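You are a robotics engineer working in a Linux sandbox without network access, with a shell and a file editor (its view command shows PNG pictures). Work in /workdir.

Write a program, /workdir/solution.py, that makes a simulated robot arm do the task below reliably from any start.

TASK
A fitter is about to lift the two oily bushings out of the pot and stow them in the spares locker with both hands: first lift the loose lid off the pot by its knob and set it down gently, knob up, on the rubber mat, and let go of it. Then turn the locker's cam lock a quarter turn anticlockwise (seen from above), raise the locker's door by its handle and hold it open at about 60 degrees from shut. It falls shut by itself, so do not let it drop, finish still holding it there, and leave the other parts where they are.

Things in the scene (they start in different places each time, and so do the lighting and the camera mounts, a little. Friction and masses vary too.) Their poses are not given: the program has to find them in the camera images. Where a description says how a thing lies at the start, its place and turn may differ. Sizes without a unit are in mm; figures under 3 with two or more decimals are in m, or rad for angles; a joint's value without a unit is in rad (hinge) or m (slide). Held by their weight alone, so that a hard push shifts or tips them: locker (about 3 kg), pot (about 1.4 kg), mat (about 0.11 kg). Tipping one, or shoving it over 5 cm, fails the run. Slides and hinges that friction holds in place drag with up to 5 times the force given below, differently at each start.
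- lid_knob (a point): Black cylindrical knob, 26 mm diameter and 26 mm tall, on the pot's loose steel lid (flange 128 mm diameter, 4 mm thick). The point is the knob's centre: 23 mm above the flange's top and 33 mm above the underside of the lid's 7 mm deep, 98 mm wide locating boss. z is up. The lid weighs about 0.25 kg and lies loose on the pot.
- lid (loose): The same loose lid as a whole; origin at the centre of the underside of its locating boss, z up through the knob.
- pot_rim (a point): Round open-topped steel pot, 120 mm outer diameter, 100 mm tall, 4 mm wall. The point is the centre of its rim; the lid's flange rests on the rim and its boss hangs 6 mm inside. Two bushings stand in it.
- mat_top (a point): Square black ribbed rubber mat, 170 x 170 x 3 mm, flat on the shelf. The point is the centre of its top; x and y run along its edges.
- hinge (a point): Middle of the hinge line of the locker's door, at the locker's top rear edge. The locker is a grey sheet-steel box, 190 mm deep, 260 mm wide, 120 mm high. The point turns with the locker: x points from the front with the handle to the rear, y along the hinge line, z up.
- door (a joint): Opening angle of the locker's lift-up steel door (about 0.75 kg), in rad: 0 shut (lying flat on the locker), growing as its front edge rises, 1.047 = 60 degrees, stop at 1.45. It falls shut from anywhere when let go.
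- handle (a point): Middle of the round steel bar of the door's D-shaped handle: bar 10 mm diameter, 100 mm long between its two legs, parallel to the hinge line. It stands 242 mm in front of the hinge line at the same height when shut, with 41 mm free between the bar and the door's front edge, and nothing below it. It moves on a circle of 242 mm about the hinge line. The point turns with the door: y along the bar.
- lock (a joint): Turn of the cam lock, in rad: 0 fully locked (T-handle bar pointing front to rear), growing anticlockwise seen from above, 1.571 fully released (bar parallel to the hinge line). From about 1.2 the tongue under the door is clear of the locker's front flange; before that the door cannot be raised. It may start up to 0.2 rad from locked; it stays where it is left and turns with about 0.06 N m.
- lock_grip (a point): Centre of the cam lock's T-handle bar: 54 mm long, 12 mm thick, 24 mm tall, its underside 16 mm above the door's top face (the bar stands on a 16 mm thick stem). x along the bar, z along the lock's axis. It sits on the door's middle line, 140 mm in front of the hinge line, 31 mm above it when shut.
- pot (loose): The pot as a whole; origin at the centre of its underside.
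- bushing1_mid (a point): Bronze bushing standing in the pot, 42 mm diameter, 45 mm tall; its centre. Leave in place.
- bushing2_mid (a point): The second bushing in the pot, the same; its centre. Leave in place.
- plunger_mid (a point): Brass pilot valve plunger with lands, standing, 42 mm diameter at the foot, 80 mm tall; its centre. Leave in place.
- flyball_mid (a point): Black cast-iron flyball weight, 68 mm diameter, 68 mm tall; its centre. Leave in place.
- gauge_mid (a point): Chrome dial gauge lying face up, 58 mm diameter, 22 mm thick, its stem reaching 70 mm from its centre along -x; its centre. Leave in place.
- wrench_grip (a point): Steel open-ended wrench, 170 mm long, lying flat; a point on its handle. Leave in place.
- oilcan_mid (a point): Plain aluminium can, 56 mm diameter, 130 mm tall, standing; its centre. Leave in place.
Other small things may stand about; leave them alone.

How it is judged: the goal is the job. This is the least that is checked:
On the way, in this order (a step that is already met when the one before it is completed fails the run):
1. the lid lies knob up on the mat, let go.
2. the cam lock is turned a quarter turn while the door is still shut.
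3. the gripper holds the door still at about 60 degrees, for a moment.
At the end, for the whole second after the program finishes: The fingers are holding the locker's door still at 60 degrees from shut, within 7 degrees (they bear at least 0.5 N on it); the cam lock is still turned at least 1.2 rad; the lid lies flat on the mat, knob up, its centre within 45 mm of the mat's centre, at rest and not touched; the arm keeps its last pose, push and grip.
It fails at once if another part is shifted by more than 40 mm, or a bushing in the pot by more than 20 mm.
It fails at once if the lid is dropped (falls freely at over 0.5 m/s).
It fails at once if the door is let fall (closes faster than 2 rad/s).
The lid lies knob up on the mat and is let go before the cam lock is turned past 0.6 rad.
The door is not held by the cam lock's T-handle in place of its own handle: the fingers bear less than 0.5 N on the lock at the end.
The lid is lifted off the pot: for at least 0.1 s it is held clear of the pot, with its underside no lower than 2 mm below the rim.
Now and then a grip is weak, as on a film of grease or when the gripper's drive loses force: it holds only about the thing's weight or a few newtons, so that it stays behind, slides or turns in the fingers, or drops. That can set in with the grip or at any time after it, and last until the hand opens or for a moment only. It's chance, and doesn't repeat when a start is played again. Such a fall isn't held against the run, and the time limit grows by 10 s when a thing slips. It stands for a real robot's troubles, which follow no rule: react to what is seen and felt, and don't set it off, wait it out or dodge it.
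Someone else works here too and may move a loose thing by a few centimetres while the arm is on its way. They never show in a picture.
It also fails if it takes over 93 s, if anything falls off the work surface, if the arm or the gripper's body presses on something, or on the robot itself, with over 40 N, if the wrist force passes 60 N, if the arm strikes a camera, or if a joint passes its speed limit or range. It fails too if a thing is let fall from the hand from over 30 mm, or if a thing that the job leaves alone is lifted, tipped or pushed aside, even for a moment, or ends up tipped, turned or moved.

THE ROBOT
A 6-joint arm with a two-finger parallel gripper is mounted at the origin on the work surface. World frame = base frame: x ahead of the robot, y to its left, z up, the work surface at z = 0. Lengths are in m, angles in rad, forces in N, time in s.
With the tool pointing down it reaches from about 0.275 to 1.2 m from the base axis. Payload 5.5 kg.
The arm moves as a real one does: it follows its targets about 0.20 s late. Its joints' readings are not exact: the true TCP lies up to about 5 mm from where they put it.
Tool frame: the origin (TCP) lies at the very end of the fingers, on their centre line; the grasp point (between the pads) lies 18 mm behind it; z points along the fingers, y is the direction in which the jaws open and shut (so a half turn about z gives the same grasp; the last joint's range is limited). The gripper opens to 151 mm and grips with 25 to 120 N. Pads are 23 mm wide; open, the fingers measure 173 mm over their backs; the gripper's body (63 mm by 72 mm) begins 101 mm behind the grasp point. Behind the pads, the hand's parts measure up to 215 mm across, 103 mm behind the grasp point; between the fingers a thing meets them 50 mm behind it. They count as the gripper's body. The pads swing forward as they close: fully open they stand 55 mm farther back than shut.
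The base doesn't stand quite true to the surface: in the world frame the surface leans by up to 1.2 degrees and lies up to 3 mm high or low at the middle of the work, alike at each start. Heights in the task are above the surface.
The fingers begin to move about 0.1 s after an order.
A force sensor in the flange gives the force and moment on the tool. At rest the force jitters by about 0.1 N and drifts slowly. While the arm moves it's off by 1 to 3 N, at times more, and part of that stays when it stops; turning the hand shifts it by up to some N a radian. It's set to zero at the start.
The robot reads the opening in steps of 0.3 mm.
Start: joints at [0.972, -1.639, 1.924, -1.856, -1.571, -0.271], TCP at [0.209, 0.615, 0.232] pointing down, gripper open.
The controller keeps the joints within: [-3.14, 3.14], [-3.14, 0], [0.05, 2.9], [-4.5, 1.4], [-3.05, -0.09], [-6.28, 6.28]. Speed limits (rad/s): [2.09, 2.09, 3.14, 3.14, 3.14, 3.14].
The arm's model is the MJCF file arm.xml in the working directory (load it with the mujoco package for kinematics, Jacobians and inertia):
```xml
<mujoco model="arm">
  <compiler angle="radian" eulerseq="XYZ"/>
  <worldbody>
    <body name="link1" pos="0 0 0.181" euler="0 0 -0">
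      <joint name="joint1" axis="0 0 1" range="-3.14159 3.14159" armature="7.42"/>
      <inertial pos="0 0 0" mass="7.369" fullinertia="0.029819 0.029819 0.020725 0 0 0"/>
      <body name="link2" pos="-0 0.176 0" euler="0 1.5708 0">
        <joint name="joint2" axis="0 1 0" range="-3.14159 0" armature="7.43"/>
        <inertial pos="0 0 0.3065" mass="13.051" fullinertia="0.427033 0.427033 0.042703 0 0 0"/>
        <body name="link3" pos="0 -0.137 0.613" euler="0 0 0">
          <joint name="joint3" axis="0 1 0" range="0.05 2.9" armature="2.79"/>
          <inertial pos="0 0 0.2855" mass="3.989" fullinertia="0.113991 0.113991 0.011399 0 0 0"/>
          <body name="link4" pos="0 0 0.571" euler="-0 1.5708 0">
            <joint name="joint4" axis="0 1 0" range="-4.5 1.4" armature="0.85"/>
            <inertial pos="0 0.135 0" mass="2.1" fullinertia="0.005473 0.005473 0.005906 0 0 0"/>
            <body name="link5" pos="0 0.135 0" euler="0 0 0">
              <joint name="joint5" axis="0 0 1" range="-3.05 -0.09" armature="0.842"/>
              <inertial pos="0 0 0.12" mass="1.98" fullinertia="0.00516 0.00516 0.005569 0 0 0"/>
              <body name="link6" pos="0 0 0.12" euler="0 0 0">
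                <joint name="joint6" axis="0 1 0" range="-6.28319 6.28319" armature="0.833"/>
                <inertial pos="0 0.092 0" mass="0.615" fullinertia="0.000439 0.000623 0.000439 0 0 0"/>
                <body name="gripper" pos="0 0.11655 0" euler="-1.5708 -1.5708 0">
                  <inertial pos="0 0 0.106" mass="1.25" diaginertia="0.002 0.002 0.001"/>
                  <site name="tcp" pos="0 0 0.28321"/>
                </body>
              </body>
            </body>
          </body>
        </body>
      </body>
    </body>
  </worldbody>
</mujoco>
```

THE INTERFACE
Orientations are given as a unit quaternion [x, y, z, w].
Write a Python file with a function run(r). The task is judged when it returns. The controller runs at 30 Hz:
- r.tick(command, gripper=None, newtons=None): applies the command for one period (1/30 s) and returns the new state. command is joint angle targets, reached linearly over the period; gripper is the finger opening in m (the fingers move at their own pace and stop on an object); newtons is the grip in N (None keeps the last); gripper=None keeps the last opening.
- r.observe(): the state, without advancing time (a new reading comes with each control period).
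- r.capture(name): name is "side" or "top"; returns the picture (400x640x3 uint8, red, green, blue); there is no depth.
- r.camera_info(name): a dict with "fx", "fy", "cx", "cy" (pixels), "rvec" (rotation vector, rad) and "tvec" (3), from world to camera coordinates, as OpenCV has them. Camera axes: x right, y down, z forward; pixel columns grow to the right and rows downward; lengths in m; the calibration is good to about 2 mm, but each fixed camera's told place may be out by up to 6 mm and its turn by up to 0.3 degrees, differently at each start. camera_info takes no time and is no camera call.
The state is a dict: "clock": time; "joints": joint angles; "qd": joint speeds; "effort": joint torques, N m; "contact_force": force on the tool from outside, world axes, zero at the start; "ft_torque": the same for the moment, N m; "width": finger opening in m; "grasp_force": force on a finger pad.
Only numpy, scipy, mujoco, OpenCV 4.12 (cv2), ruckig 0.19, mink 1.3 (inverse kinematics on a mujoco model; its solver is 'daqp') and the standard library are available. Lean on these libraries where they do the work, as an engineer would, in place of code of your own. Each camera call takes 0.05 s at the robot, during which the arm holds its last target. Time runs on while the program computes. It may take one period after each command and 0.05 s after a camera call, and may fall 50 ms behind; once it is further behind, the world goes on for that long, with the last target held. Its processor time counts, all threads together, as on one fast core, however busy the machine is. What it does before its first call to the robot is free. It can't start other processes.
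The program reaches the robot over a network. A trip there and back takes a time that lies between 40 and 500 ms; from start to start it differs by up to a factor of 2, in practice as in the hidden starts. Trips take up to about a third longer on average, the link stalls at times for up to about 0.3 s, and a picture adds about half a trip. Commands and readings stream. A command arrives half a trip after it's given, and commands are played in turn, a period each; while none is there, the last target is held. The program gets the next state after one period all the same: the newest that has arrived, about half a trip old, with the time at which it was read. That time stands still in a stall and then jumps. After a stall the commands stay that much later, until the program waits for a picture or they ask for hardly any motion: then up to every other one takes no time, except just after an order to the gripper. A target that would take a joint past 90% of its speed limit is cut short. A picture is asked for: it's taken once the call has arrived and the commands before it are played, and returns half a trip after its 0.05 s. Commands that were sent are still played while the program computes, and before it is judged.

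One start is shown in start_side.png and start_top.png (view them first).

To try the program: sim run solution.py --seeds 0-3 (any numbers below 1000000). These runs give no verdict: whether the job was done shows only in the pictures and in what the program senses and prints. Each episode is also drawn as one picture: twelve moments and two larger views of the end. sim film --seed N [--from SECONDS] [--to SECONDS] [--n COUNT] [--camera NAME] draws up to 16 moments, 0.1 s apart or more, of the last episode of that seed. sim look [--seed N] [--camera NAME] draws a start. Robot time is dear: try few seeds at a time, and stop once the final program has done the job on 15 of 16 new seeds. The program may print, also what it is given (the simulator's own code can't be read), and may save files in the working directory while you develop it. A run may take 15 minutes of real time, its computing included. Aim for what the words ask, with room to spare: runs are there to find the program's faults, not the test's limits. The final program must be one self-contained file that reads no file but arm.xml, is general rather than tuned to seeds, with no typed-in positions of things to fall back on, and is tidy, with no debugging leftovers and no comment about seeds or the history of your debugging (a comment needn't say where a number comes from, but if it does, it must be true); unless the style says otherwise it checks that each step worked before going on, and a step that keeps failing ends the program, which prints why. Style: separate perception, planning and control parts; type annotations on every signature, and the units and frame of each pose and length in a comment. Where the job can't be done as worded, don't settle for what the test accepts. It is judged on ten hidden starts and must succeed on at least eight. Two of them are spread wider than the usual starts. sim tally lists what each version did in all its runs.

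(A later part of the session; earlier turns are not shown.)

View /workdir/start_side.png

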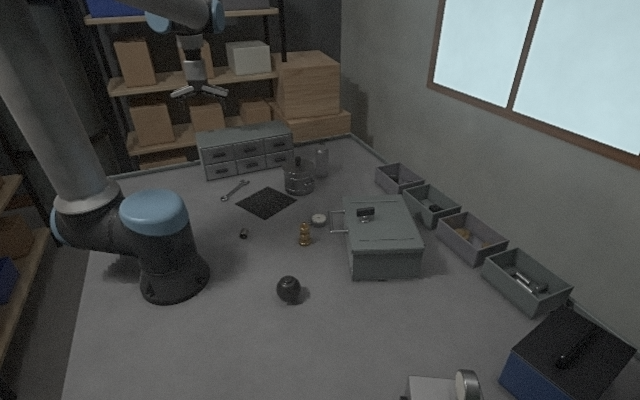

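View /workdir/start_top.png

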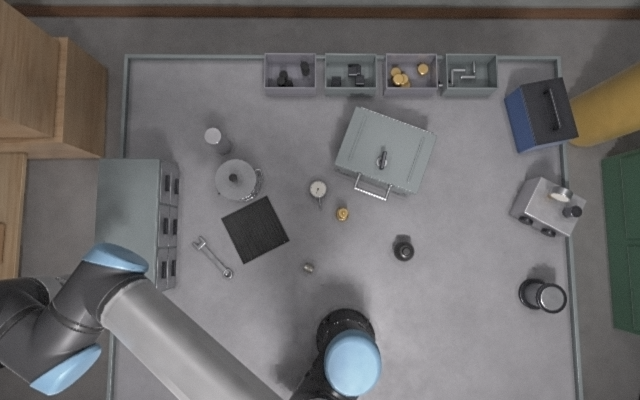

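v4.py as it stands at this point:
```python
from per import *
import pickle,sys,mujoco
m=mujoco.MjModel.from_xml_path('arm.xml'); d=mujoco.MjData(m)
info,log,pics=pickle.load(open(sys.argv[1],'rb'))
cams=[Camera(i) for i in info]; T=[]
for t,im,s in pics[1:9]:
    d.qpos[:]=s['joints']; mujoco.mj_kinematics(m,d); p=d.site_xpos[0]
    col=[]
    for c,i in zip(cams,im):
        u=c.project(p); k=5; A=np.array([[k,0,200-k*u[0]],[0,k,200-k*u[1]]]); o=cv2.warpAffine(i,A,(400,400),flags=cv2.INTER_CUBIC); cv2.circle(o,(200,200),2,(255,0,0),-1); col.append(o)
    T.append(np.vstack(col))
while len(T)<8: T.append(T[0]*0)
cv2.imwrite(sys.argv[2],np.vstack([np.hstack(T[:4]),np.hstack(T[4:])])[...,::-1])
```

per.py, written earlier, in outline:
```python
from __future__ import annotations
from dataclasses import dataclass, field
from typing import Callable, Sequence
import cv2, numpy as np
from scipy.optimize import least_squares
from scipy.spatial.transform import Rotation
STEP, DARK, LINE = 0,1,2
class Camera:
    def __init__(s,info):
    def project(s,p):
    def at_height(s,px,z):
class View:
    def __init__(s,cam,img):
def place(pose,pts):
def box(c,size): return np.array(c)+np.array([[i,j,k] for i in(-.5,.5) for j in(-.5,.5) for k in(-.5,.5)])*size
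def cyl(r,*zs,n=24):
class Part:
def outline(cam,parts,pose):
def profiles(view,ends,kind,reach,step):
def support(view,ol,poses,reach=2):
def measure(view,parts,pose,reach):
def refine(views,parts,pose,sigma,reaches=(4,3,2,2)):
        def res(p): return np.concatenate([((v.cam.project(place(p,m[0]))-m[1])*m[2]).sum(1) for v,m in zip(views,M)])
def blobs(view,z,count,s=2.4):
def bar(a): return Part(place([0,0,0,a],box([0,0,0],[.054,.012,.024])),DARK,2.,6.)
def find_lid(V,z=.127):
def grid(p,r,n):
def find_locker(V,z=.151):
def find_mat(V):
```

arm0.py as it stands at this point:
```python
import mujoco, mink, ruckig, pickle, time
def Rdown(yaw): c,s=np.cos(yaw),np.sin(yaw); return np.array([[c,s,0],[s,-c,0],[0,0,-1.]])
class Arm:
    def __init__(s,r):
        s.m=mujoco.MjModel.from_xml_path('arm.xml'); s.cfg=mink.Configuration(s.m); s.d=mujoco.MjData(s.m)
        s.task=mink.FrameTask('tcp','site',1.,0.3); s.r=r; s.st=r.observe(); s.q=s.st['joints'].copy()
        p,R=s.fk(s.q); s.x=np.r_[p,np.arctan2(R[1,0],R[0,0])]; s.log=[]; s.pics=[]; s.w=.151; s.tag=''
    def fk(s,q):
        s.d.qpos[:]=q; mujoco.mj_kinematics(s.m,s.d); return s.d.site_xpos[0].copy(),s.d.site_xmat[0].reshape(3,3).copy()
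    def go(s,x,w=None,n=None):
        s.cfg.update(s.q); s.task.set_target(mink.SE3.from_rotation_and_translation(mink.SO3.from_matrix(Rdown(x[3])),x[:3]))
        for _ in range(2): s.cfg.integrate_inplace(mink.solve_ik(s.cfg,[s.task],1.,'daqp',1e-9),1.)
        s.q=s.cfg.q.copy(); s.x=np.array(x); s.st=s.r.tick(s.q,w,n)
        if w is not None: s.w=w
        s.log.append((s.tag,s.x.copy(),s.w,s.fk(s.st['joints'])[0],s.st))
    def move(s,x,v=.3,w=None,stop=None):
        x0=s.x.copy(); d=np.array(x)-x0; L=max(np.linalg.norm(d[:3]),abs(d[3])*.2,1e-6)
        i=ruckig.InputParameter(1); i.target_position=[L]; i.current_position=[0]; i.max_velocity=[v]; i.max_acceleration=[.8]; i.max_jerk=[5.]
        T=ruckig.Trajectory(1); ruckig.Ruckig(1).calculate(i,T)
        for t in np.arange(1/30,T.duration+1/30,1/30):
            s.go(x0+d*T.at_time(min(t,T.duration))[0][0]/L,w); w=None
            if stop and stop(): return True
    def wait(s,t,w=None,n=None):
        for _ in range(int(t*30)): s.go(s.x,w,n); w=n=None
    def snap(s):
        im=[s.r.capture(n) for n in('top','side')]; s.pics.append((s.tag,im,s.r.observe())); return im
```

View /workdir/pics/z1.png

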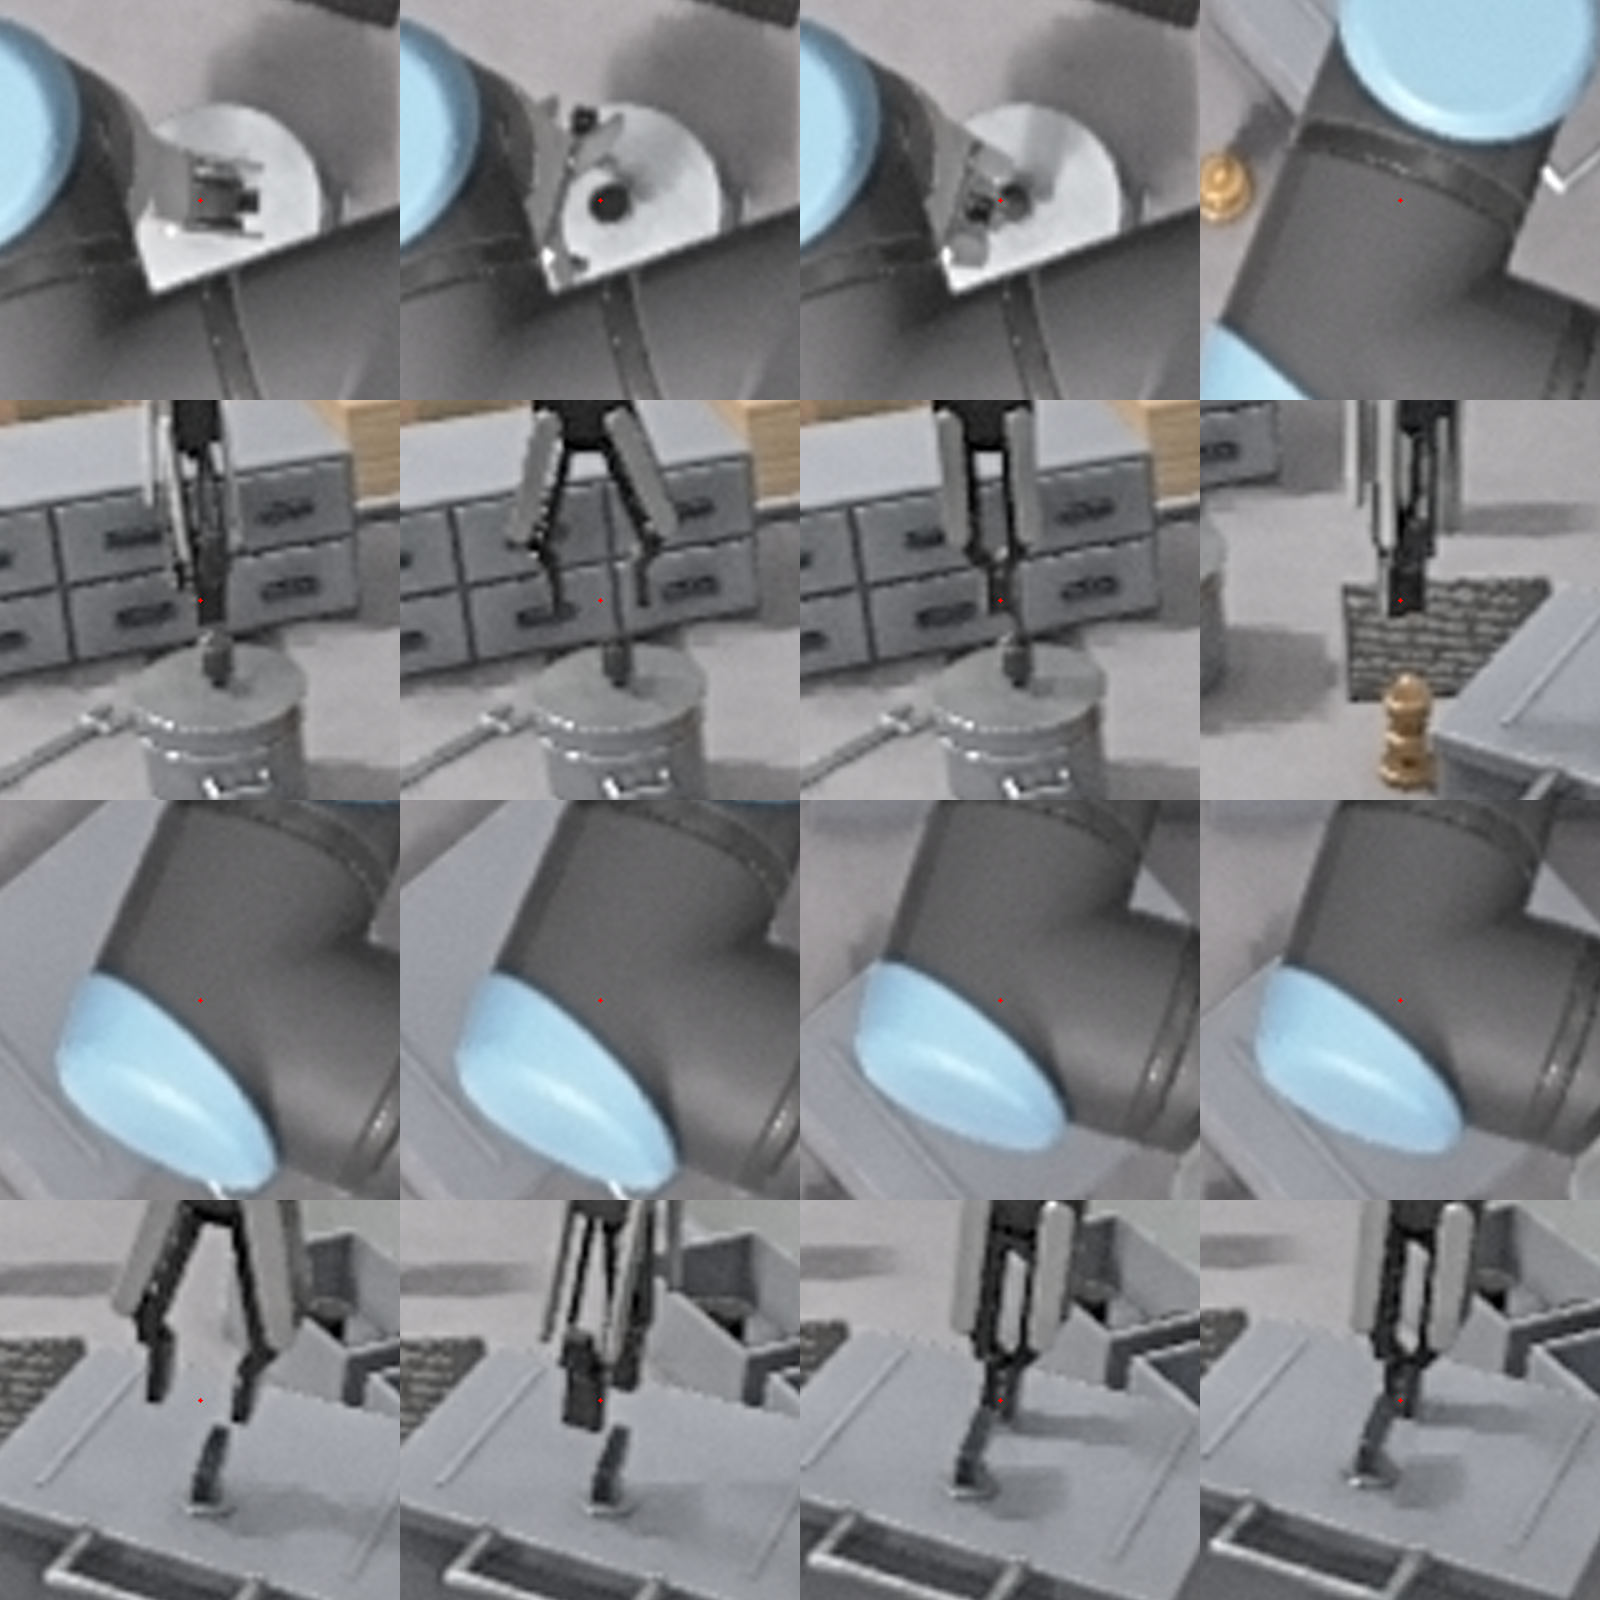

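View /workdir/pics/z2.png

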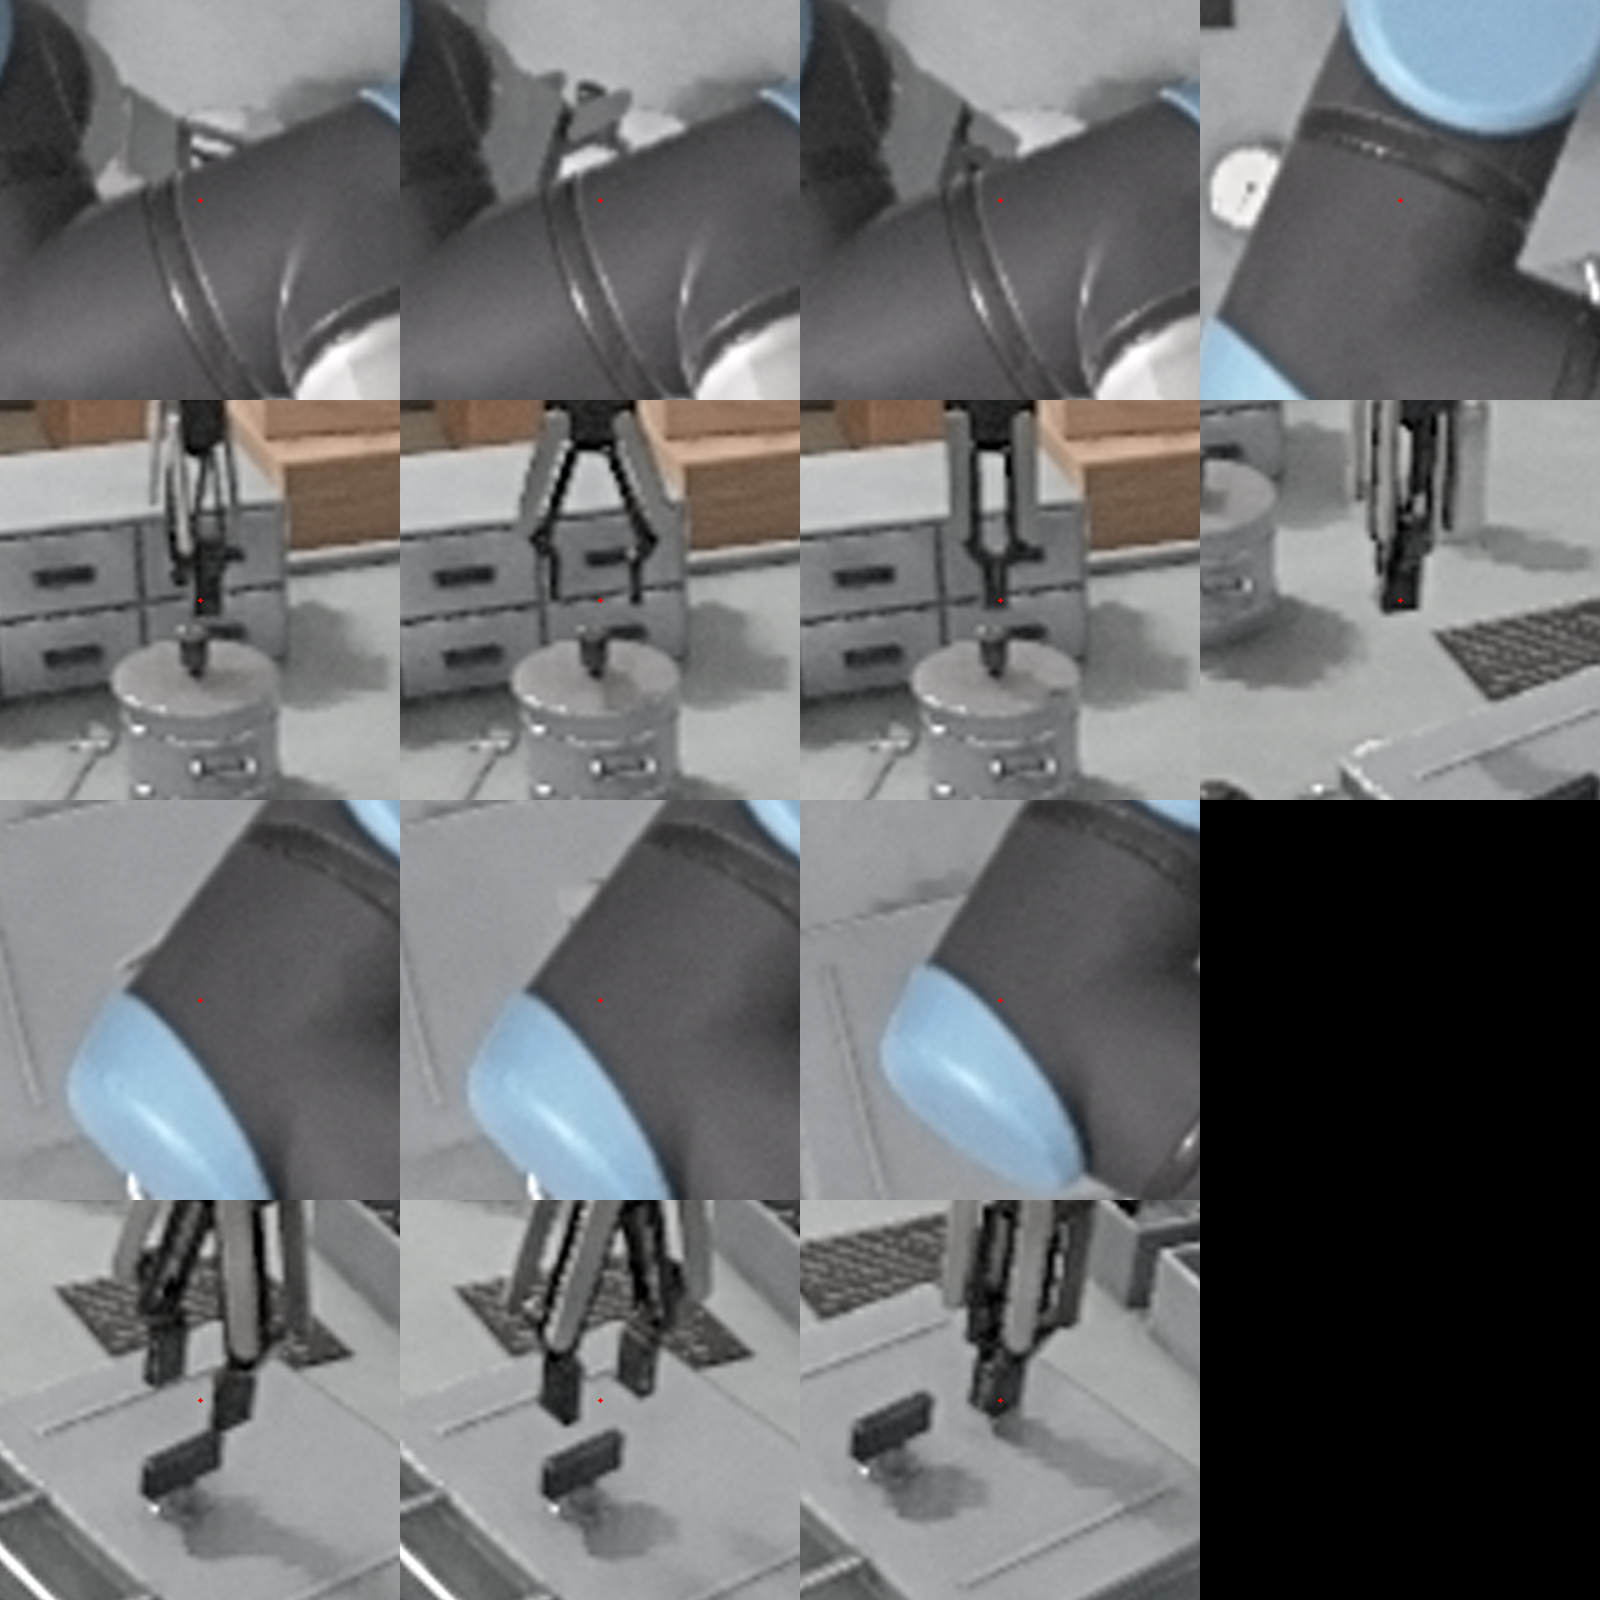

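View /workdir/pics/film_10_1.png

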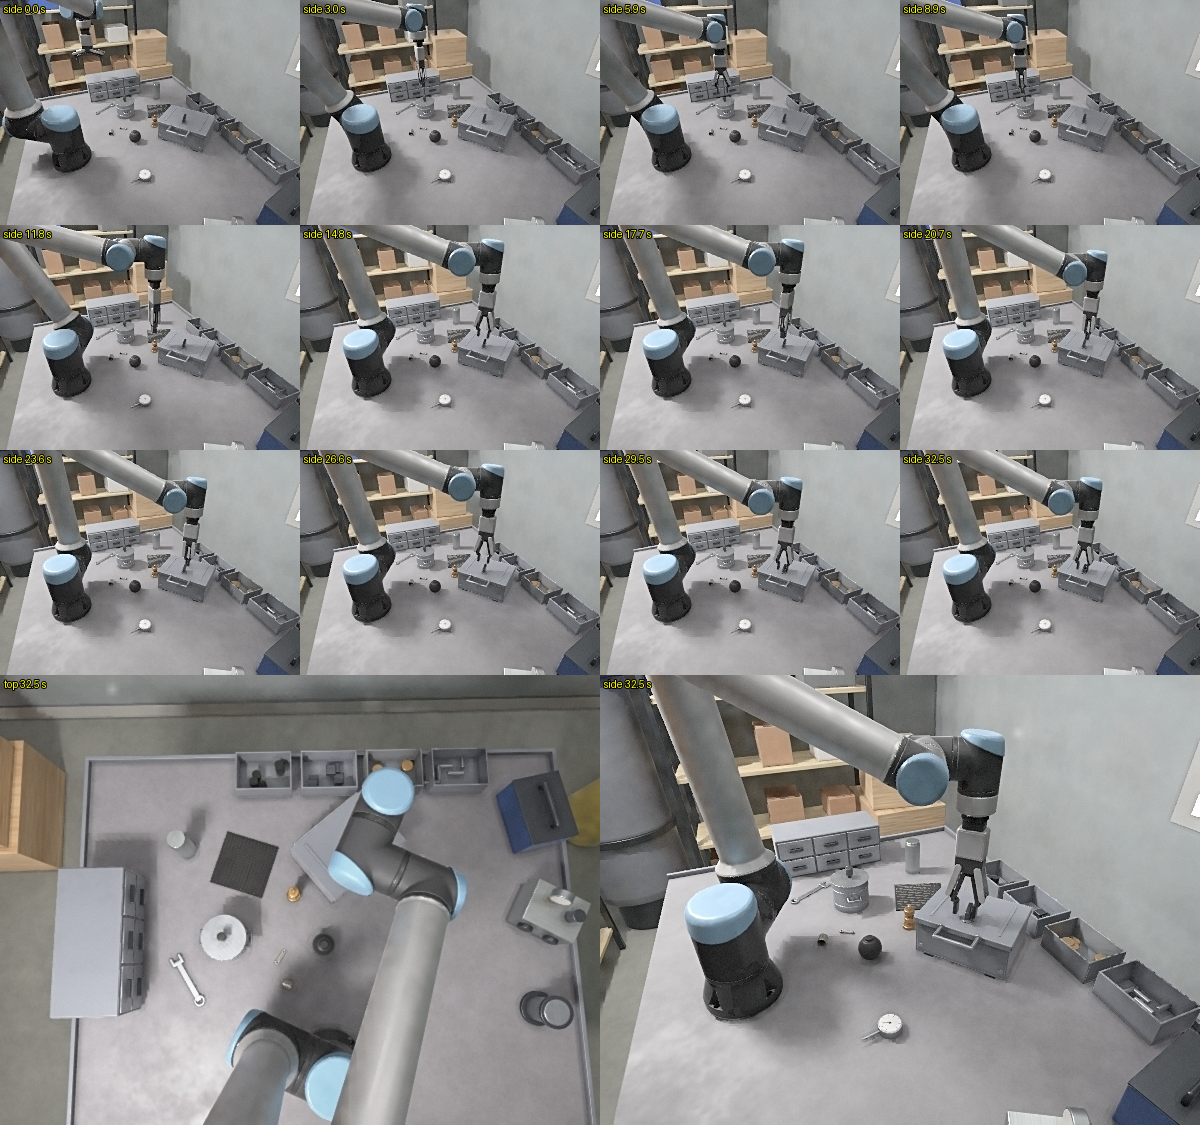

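```bash
cd /workdir; python - <<'E'
s=open('arm0.py').read()
s=s.replace("mink.SO3.from_matrix(Rdown(x[3]))","mink.SO3.from_matrix(Rotation.from_rotvec([*x[4:6],0]).as_matrix()@Rdown(x[3]))").replace("np.arctan2(R[1,0],R[0,0])]","np.arctan2(R[1,0],R[0,0]),0,0]").replace("abs(d[3])*.2","np.linalg.norm(d[3:])*.25")
open('arm1.py','w').write(s)
E
cat > ex2_.py <<'E'
def run(r):
    A=Arm(r); info=[r.camera_info(n) for n in('top','side')]
    try:
        A.snap()
        for k,(x,y) in enumerate(((.5,.33),(.55,-.2))):
            az=np.arctan2(y-.09,x-.29)*0+np.arctan2(y,x)-.3; t=.65*np.array([np.sin(az),-np.cos(az)])
            for j,roll in enumerate((1.57,.8,0) if k==0 else (0,.8,1.57)):
                A.move([x,y,.23,az+roll,*t],.4,w=0.); A.wait(.7); A.snap()
    finally:
        pickle.dump((info,A.log,A.pics),open('data/f_%d.pkl'%time.time_ns(),'wb'))
E
(sed '/^if __name__/,$d' per.py; cat arm1.py ex2_.py) > ex2.py; sim run ex2.py --seeds 2-4; f=($(ls data/f_*)); sed -i 's/k=5/k=7/' v4.py; for i in 0 1 2; do python v4.py ${f[$i]} pics/z$i.png; done
```

View /workdir/pics/z0.png

View /workdir/pics/z1.png

```text
seed 2: ran (17.97 s)
  peaks (forces smoothed over 0.04 s; joint_speed as a share of its limit): {'wrist_N': 2.15, 'joint_speed': 0.43}
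seed 3: ran (16.81 s)
  peaks (forces smoothed over 0.04 s; joint_speed as a share of its limit): {'wrist_N': 1.31, 'joint_speed': 0.43}; upsets: ['mat was moved 25 mm at 1.6 s']
seed 4: ran (16.91 s)
  peaks (forces smoothed over 0.04 s; joint_speed as a share of its limit): {'wrist_N': 1.31, 'joint_speed': 0.43}
seed 2 drawn, picture: /workdir/pics/film_13_2.png
seed 3 drawn, picture: /workdir/pics/film_13_3.png
seed 4 drawn, picture: /workdir/pics/film_13_4.png
3 run
```

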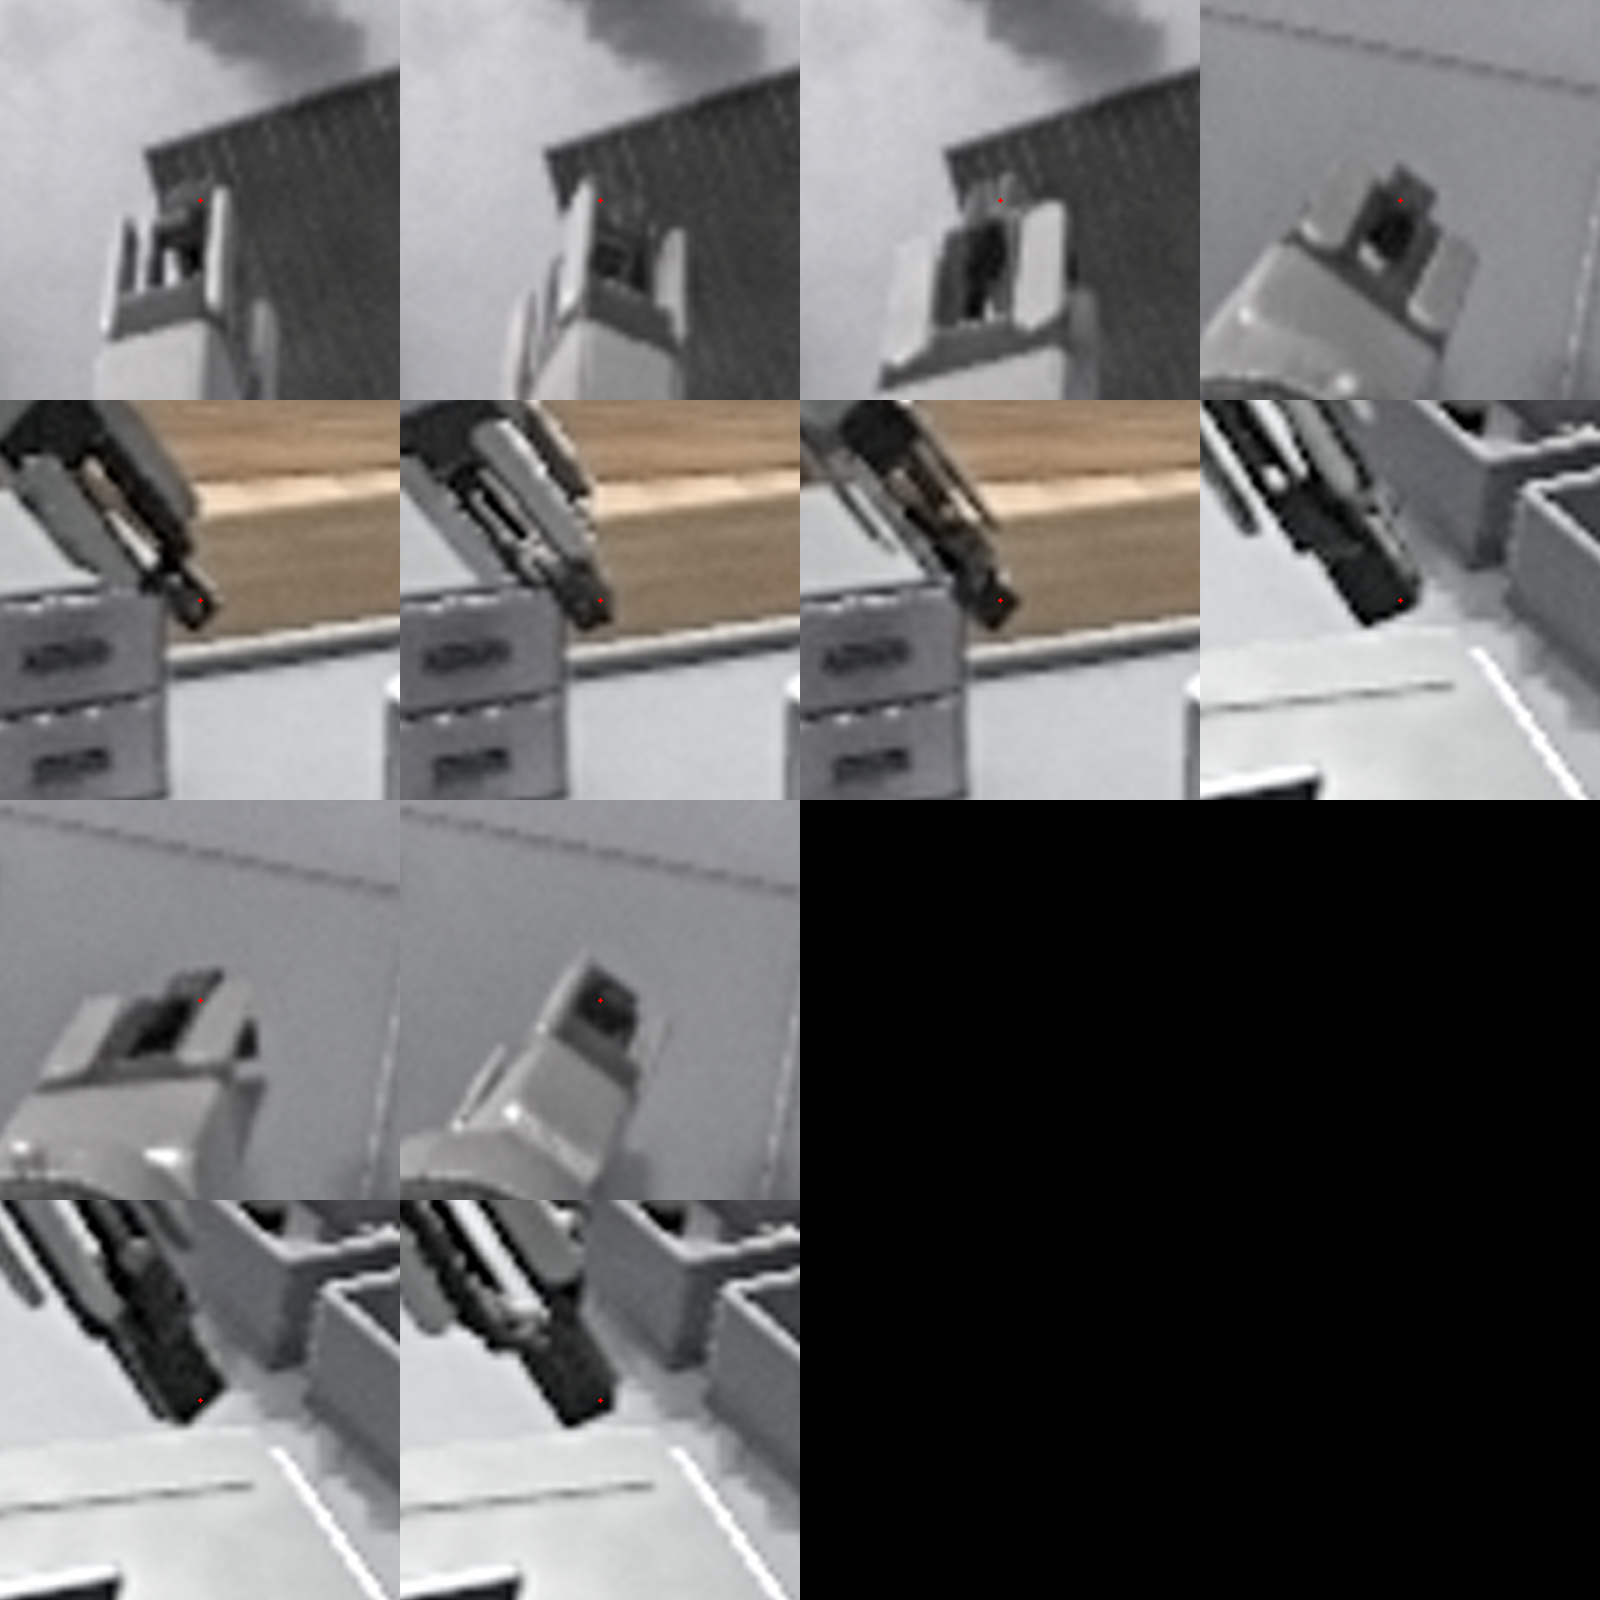

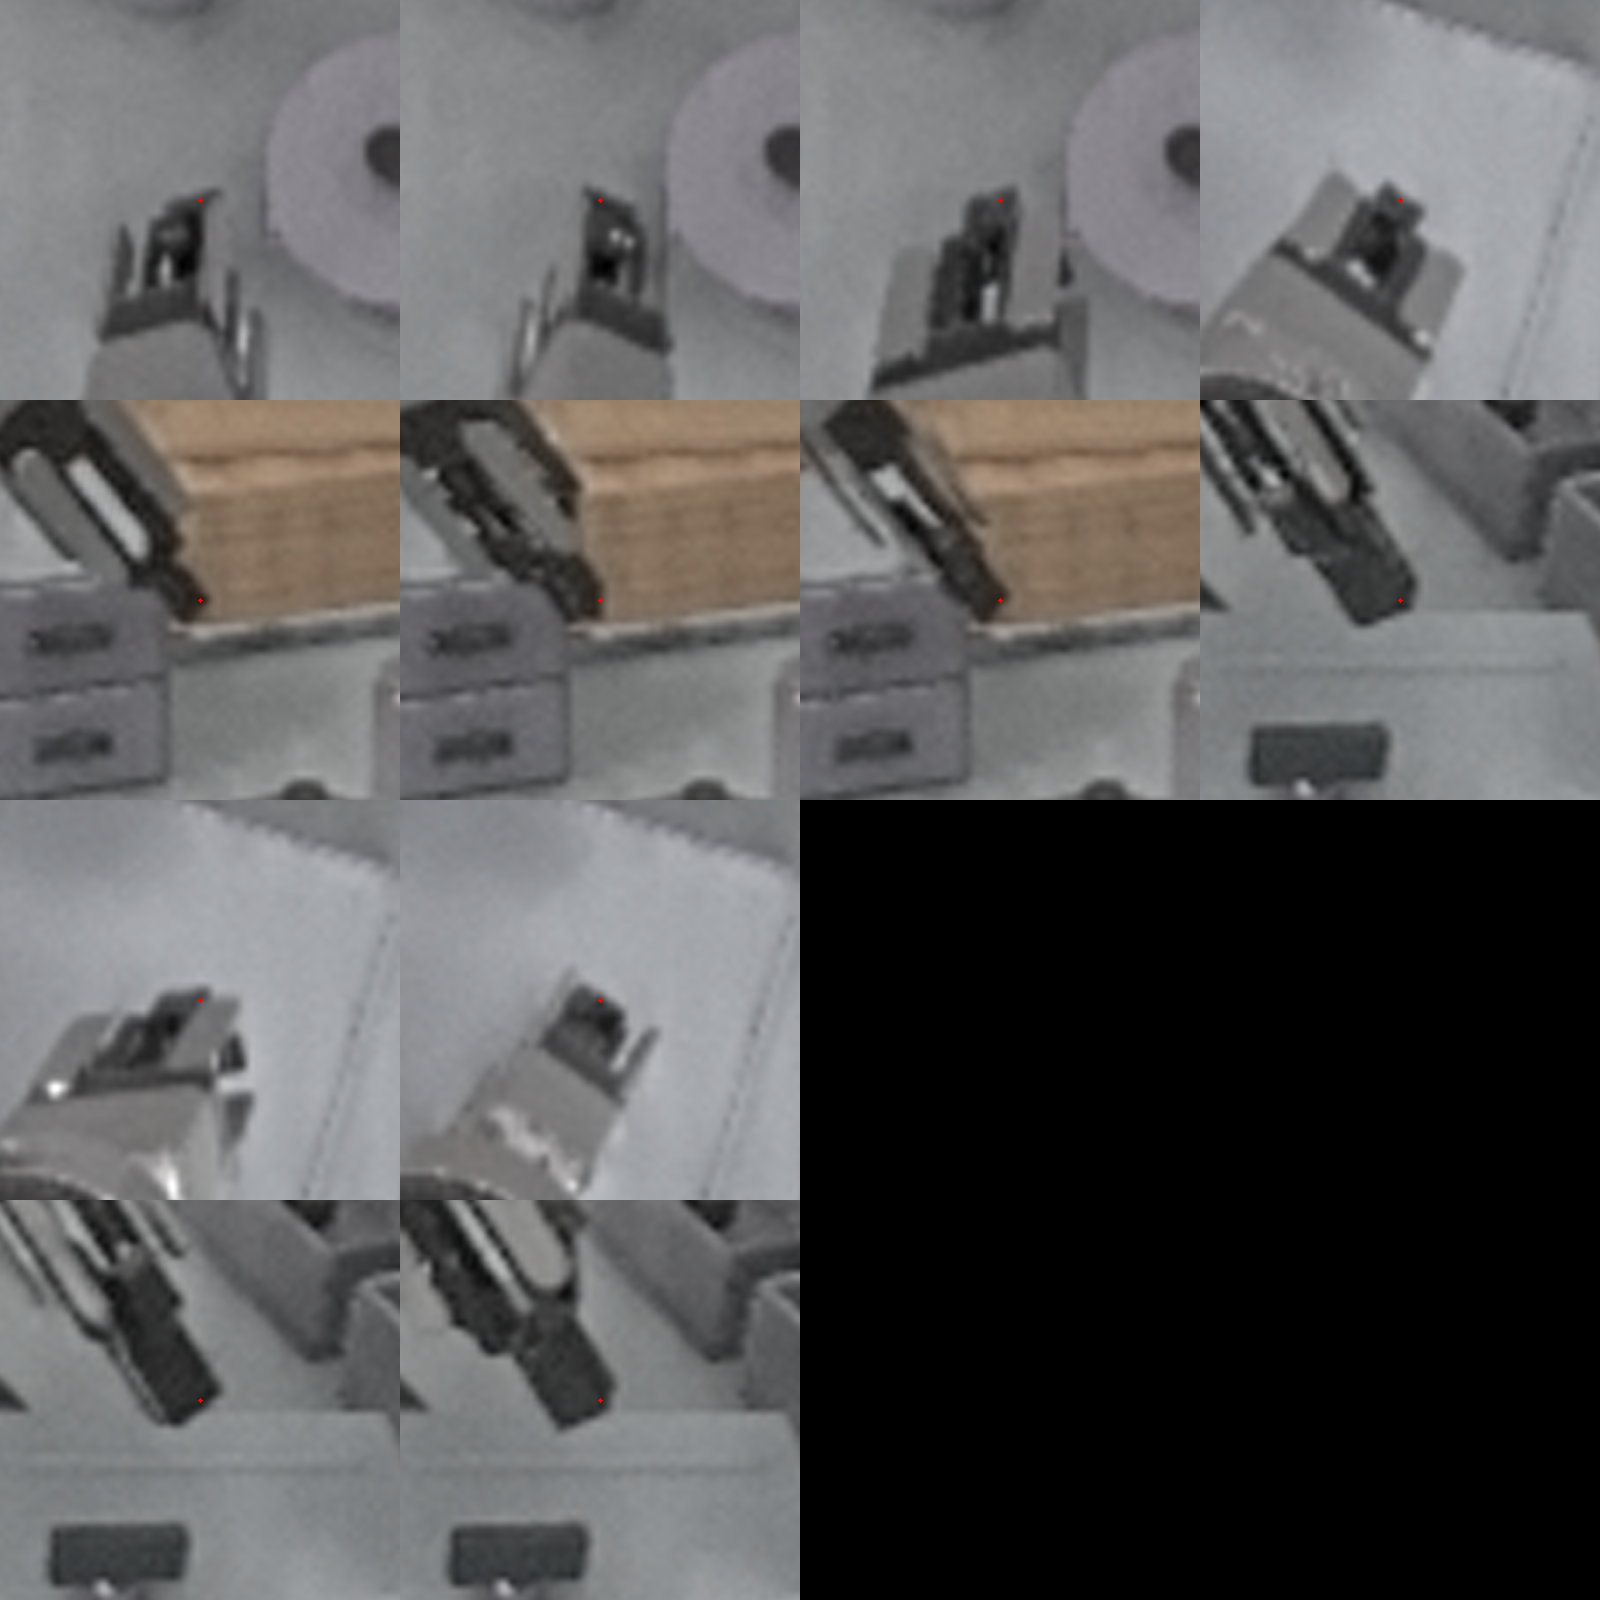

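```bash
cd /workdir; cat > tl.py <<'E'
from per import *
exec(open('arm1.py').read())
m=mujoco.MjModel.from_xml_path('arm.xml'); cfg=mink.Configuration(m); task=mink.FrameTask('tcp','site',1.,.3)
q0=np.array([0.972, -1.639, 1.924, -1.856, -1.571, -0.271])
C=[np.array([.29,.09,1.26]),np.array([.11,-.83,.73])]
def ik(p,R):
    q=q0.copy(); q[0]=np.arctan2(p[1],p[0])-.3; cfg.update(q); task.set_target(mink.SE3.from_rotation_and_translation(mink.SO3.from_matrix(R),p))
    for _ in range(25): cfg.integrate_inplace(mink.solve_ik(cfg,[task],1.,'daqp',1e-3),1.)
    return cfg.q.copy()
for p in ([.4,.15],[.55,.15],[.7,.15],[.45,.35],[.6,.35],[.5,-.1],[.65,-.1],[.55,-.3]):
  p=np.r_[p,.2]; print(p)
  for tilt in(.6,.9):
    s=''
    for az in np.arange(0,360,30):
        a=np.radians(az); R=Rotation.from_rotvec(tilt*np.array([np.sin(a),-np.cos(a),0])).as_matrix()@Rdown(0)
        q=ik(p,R); d=cfg.data
        ch=[d.xpos[2],d.xpos[2]+d.xmat[2].reshape(3,3)[:,2]*.613,d.xpos[3],d.xpos[4],d.xpos[5],d.xpos[6],d.xpos[7]]
        pts=np.vstack([np.linspace(u,v,12) for u,v in zip(ch,ch[1:])])
        cl=[];an=[]
        for c in C:
            u=(p-c)/np.linalg.norm(p-c); cl.append(np.linalg.norm(np.cross(pts-p,u),axis=1).min()); an.append(np.degrees(np.arccos(abs(u@R[:,2]))))
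        if min(cl)>.09 and min(an)>35: s+=' | %d: cl%.2f an%d,%d q3=%.1f q5=%.1f'%(az,min(cl),*an,q[2],q[4])
    print('  ',tilt,s)
E
python tl.py
```

```text
[0.4  0.15 0.2 ]
   0.6  | 120: cl0.14 an35,43 q3=2.2 q5=-1.2 | 150: cl0.15 an38,60 q3=2.0 q5=-1.4 | 180: cl0.10 an40,76 q3=1.9 q5=-1.6
   0.9  | 0: cl0.20 an45,61 q3=2.8 q5=-1.3 | 30: cl0.15 an44,37 q3=2.5 q5=-1.0 | 120: cl0.18 an52,40 q3=2.1 q5=-1.2 | 150: cl0.17 an55,63 q3=1.9 q5=-1.4 | 180: cl0.10 an57,84 q3=1.8 q5=-1.6 | 270: cl0.13 an55,67 q3=2.1 q5=-2.3 | 300: cl0.17 an51,78 q3=2.4 q5=-2.5 | 330: cl0.21 an48,82 q3=2.7 q5=-2.4
[0.55 0.15 0.2 ]
   0.6  | 120: cl0.17 an40,48 q3=1.9 q5=-1.2 | 150: cl0.16 an45,65 q3=1.8 q5=-1.4 | 180: cl0.10 an48,80 q3=1.7 q5=-1.6
   0.9  | 0: cl0.17 an37,55 q3=2.8 q5=-1.5 | 120: cl0.21 an56,46 q3=1.9 q5=-1.1 | 150: cl0.17 an62,69 q3=1.6 q5=-1.3 | 180: cl0.10 an65,89 q3=1.5 q5=-1.6 | 270: cl0.12 an55,68 q3=1.9 q5=-2.4 | 300: cl0.17 an48,82 q3=2.3 q5=-2.5 | 330: cl0.19 an42,78 q3=2.6 q5=-2.2
[0.7  0.15 0.2 ]
   0.6  | 90: cl0.17 an37,38 q3=1.9 q5=-1.0 | 120: cl0.20 an46,53 q3=1.7 q5=-1.2 | 150: cl0.16 an52,70 q3=1.5 q5=-1.4 | 180: cl0.10 an55,85 q3=1.4 q5=-1.6
   0.9  | 120: cl0.20 an61,52 q3=1.6 q5=-1.0 | 150: cl0.14 an69,75 q3=1.3 q5=-1.3 | 180: cl0.10 an72,83 q3=1.1 q5=-1.6 | 270: cl0.12 an57,69 q3=1.7 q5=-2.4 | 300: cl0.16 an46,85 q3=2.1 q5=-2.5 | 330: cl0.17 an36,74 q3=2.4 q5=-2.2
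[0.45 0.35 0.2 ]
   0.6  | 150: cl0.15 an37,63 q3=1.9 q5=-1.2 | 180: cl0.09 an44,79 q3=1.7 q5=-1.4 | 300: cl0.11 an44,88 q3=2.0 q5=-2.2 | 330: cl0.15 an37,78 q3=2.3 q5=-2.1
   0.9  | 0: cl0.20 an44,63 q3=2.6 q5=-2.1 | 30: cl0.17 an37,40 q3=2.8 q5=-1.2 | 120: cl0.19 an45,41 q3=2.1 q5=-0.9 | 150: cl0.18 an53,65 q3=1.8 q5=-1.1 | 180: cl0.10 an61,87 q3=1.6 q5=-1.4 | 270: cl0.13 an65,63 q3=1.7 q5=-2.2 | 300: cl0.17 an60,75 q3=2.0 q5=-2.4 | 330: cl0.21 an52,85 q3=2.3 q5=-2.5
[0.6  0.35 0.2 ]
   0.6  | 120: cl0.15 an36,50 q3=1.9 q5=-1.1 | 150: cl0.15 an45,67 q3=1.6 q5=-1.2 | 180: cl0.09 an51,83 q3=1.5 q5=-1.5 | 300: cl0.10 an42,89 q3=1.9 q5=-2.2
   0.9  | 0: cl0.17 an37,58 q3=2.5 q5=-1.9 | 120: cl0.21 an51,47 q3=1.8 q5=-0.9 | 150: cl0.18 an60,70 q3=1.5 q5=-1.2 | 180: cl0.11 an68,87 q3=1.3 q5=-1.4 | 270: cl0.13 an66,64 q3=1.5 q5=-2.3 | 300: cl0.17 an57,78 q3=1.9 q5=-2.4 | 330: cl0.21 an47,81 q3=2.2 q5=-2.4
[ 0.5 -0.1  0.2]
   0.6  | 120: cl0.20 an48,45 q3=1.9 q5=-1.4 | 150: cl0.16 an49,62 q3=1.8 q5=-1.6 | 180: cl0.10 an46,77 q3=1.8 q5=-1.8
   0.9  | 0: cl0.19 an41,49 q3=2.7 q5=-0.7 | 120: cl0.16 an65,46 q3=1.8 q5=-1.3 | 150: cl0.14 an66,69 q3=1.6 q5=-1.6 | 270: cl0.13 an42,75 q3=2.3 q5=-2.5 | 300: cl0.17 an37,89 q3=2.6 q5=-2.3 | 330: cl0.17 an37,71 q3=2.8 q5=-1.5
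[ 0.65 -0.1   0.2 ]
   0.6  | 90: cl0.17 an47,36 q3=1.8 q5=-1.1 | 120: cl0.22 an53,52 q3=1.6 q5=-1.3 | 150: cl0.16 an55,68 q3=1.5 q5=-1.5 | 180: cl0.10 an53,82 q3=1.5 q5=-1.7
   0.9  | 120: cl0.15 an69,54 q3=1.5 q5=-1.2 | 150: cl0.11 an72,76 q3=1.3 q5=-1.5 | 270: cl0.12 an44,76 q3=2.1 q5=-2.5 | 300: cl0.16 an35,87 q3=2.4 q5=-2.3
[ 0.55 -0.3   0.2 ]
   0.6  | 120: cl0.17 an58,48 q3=1.6 q5=-1.5 | 150: cl0.15 an56,64 q3=1.6 q5=-1.7 | 180: cl0.09 an51,77 q3=1.6 q5=-1.9
   0.9  | 0: cl0.18 an41,39 q3=2.6 q5=-0.7 | 120: cl0.10 an75,53 q3=1.4 q5=-1.4
```

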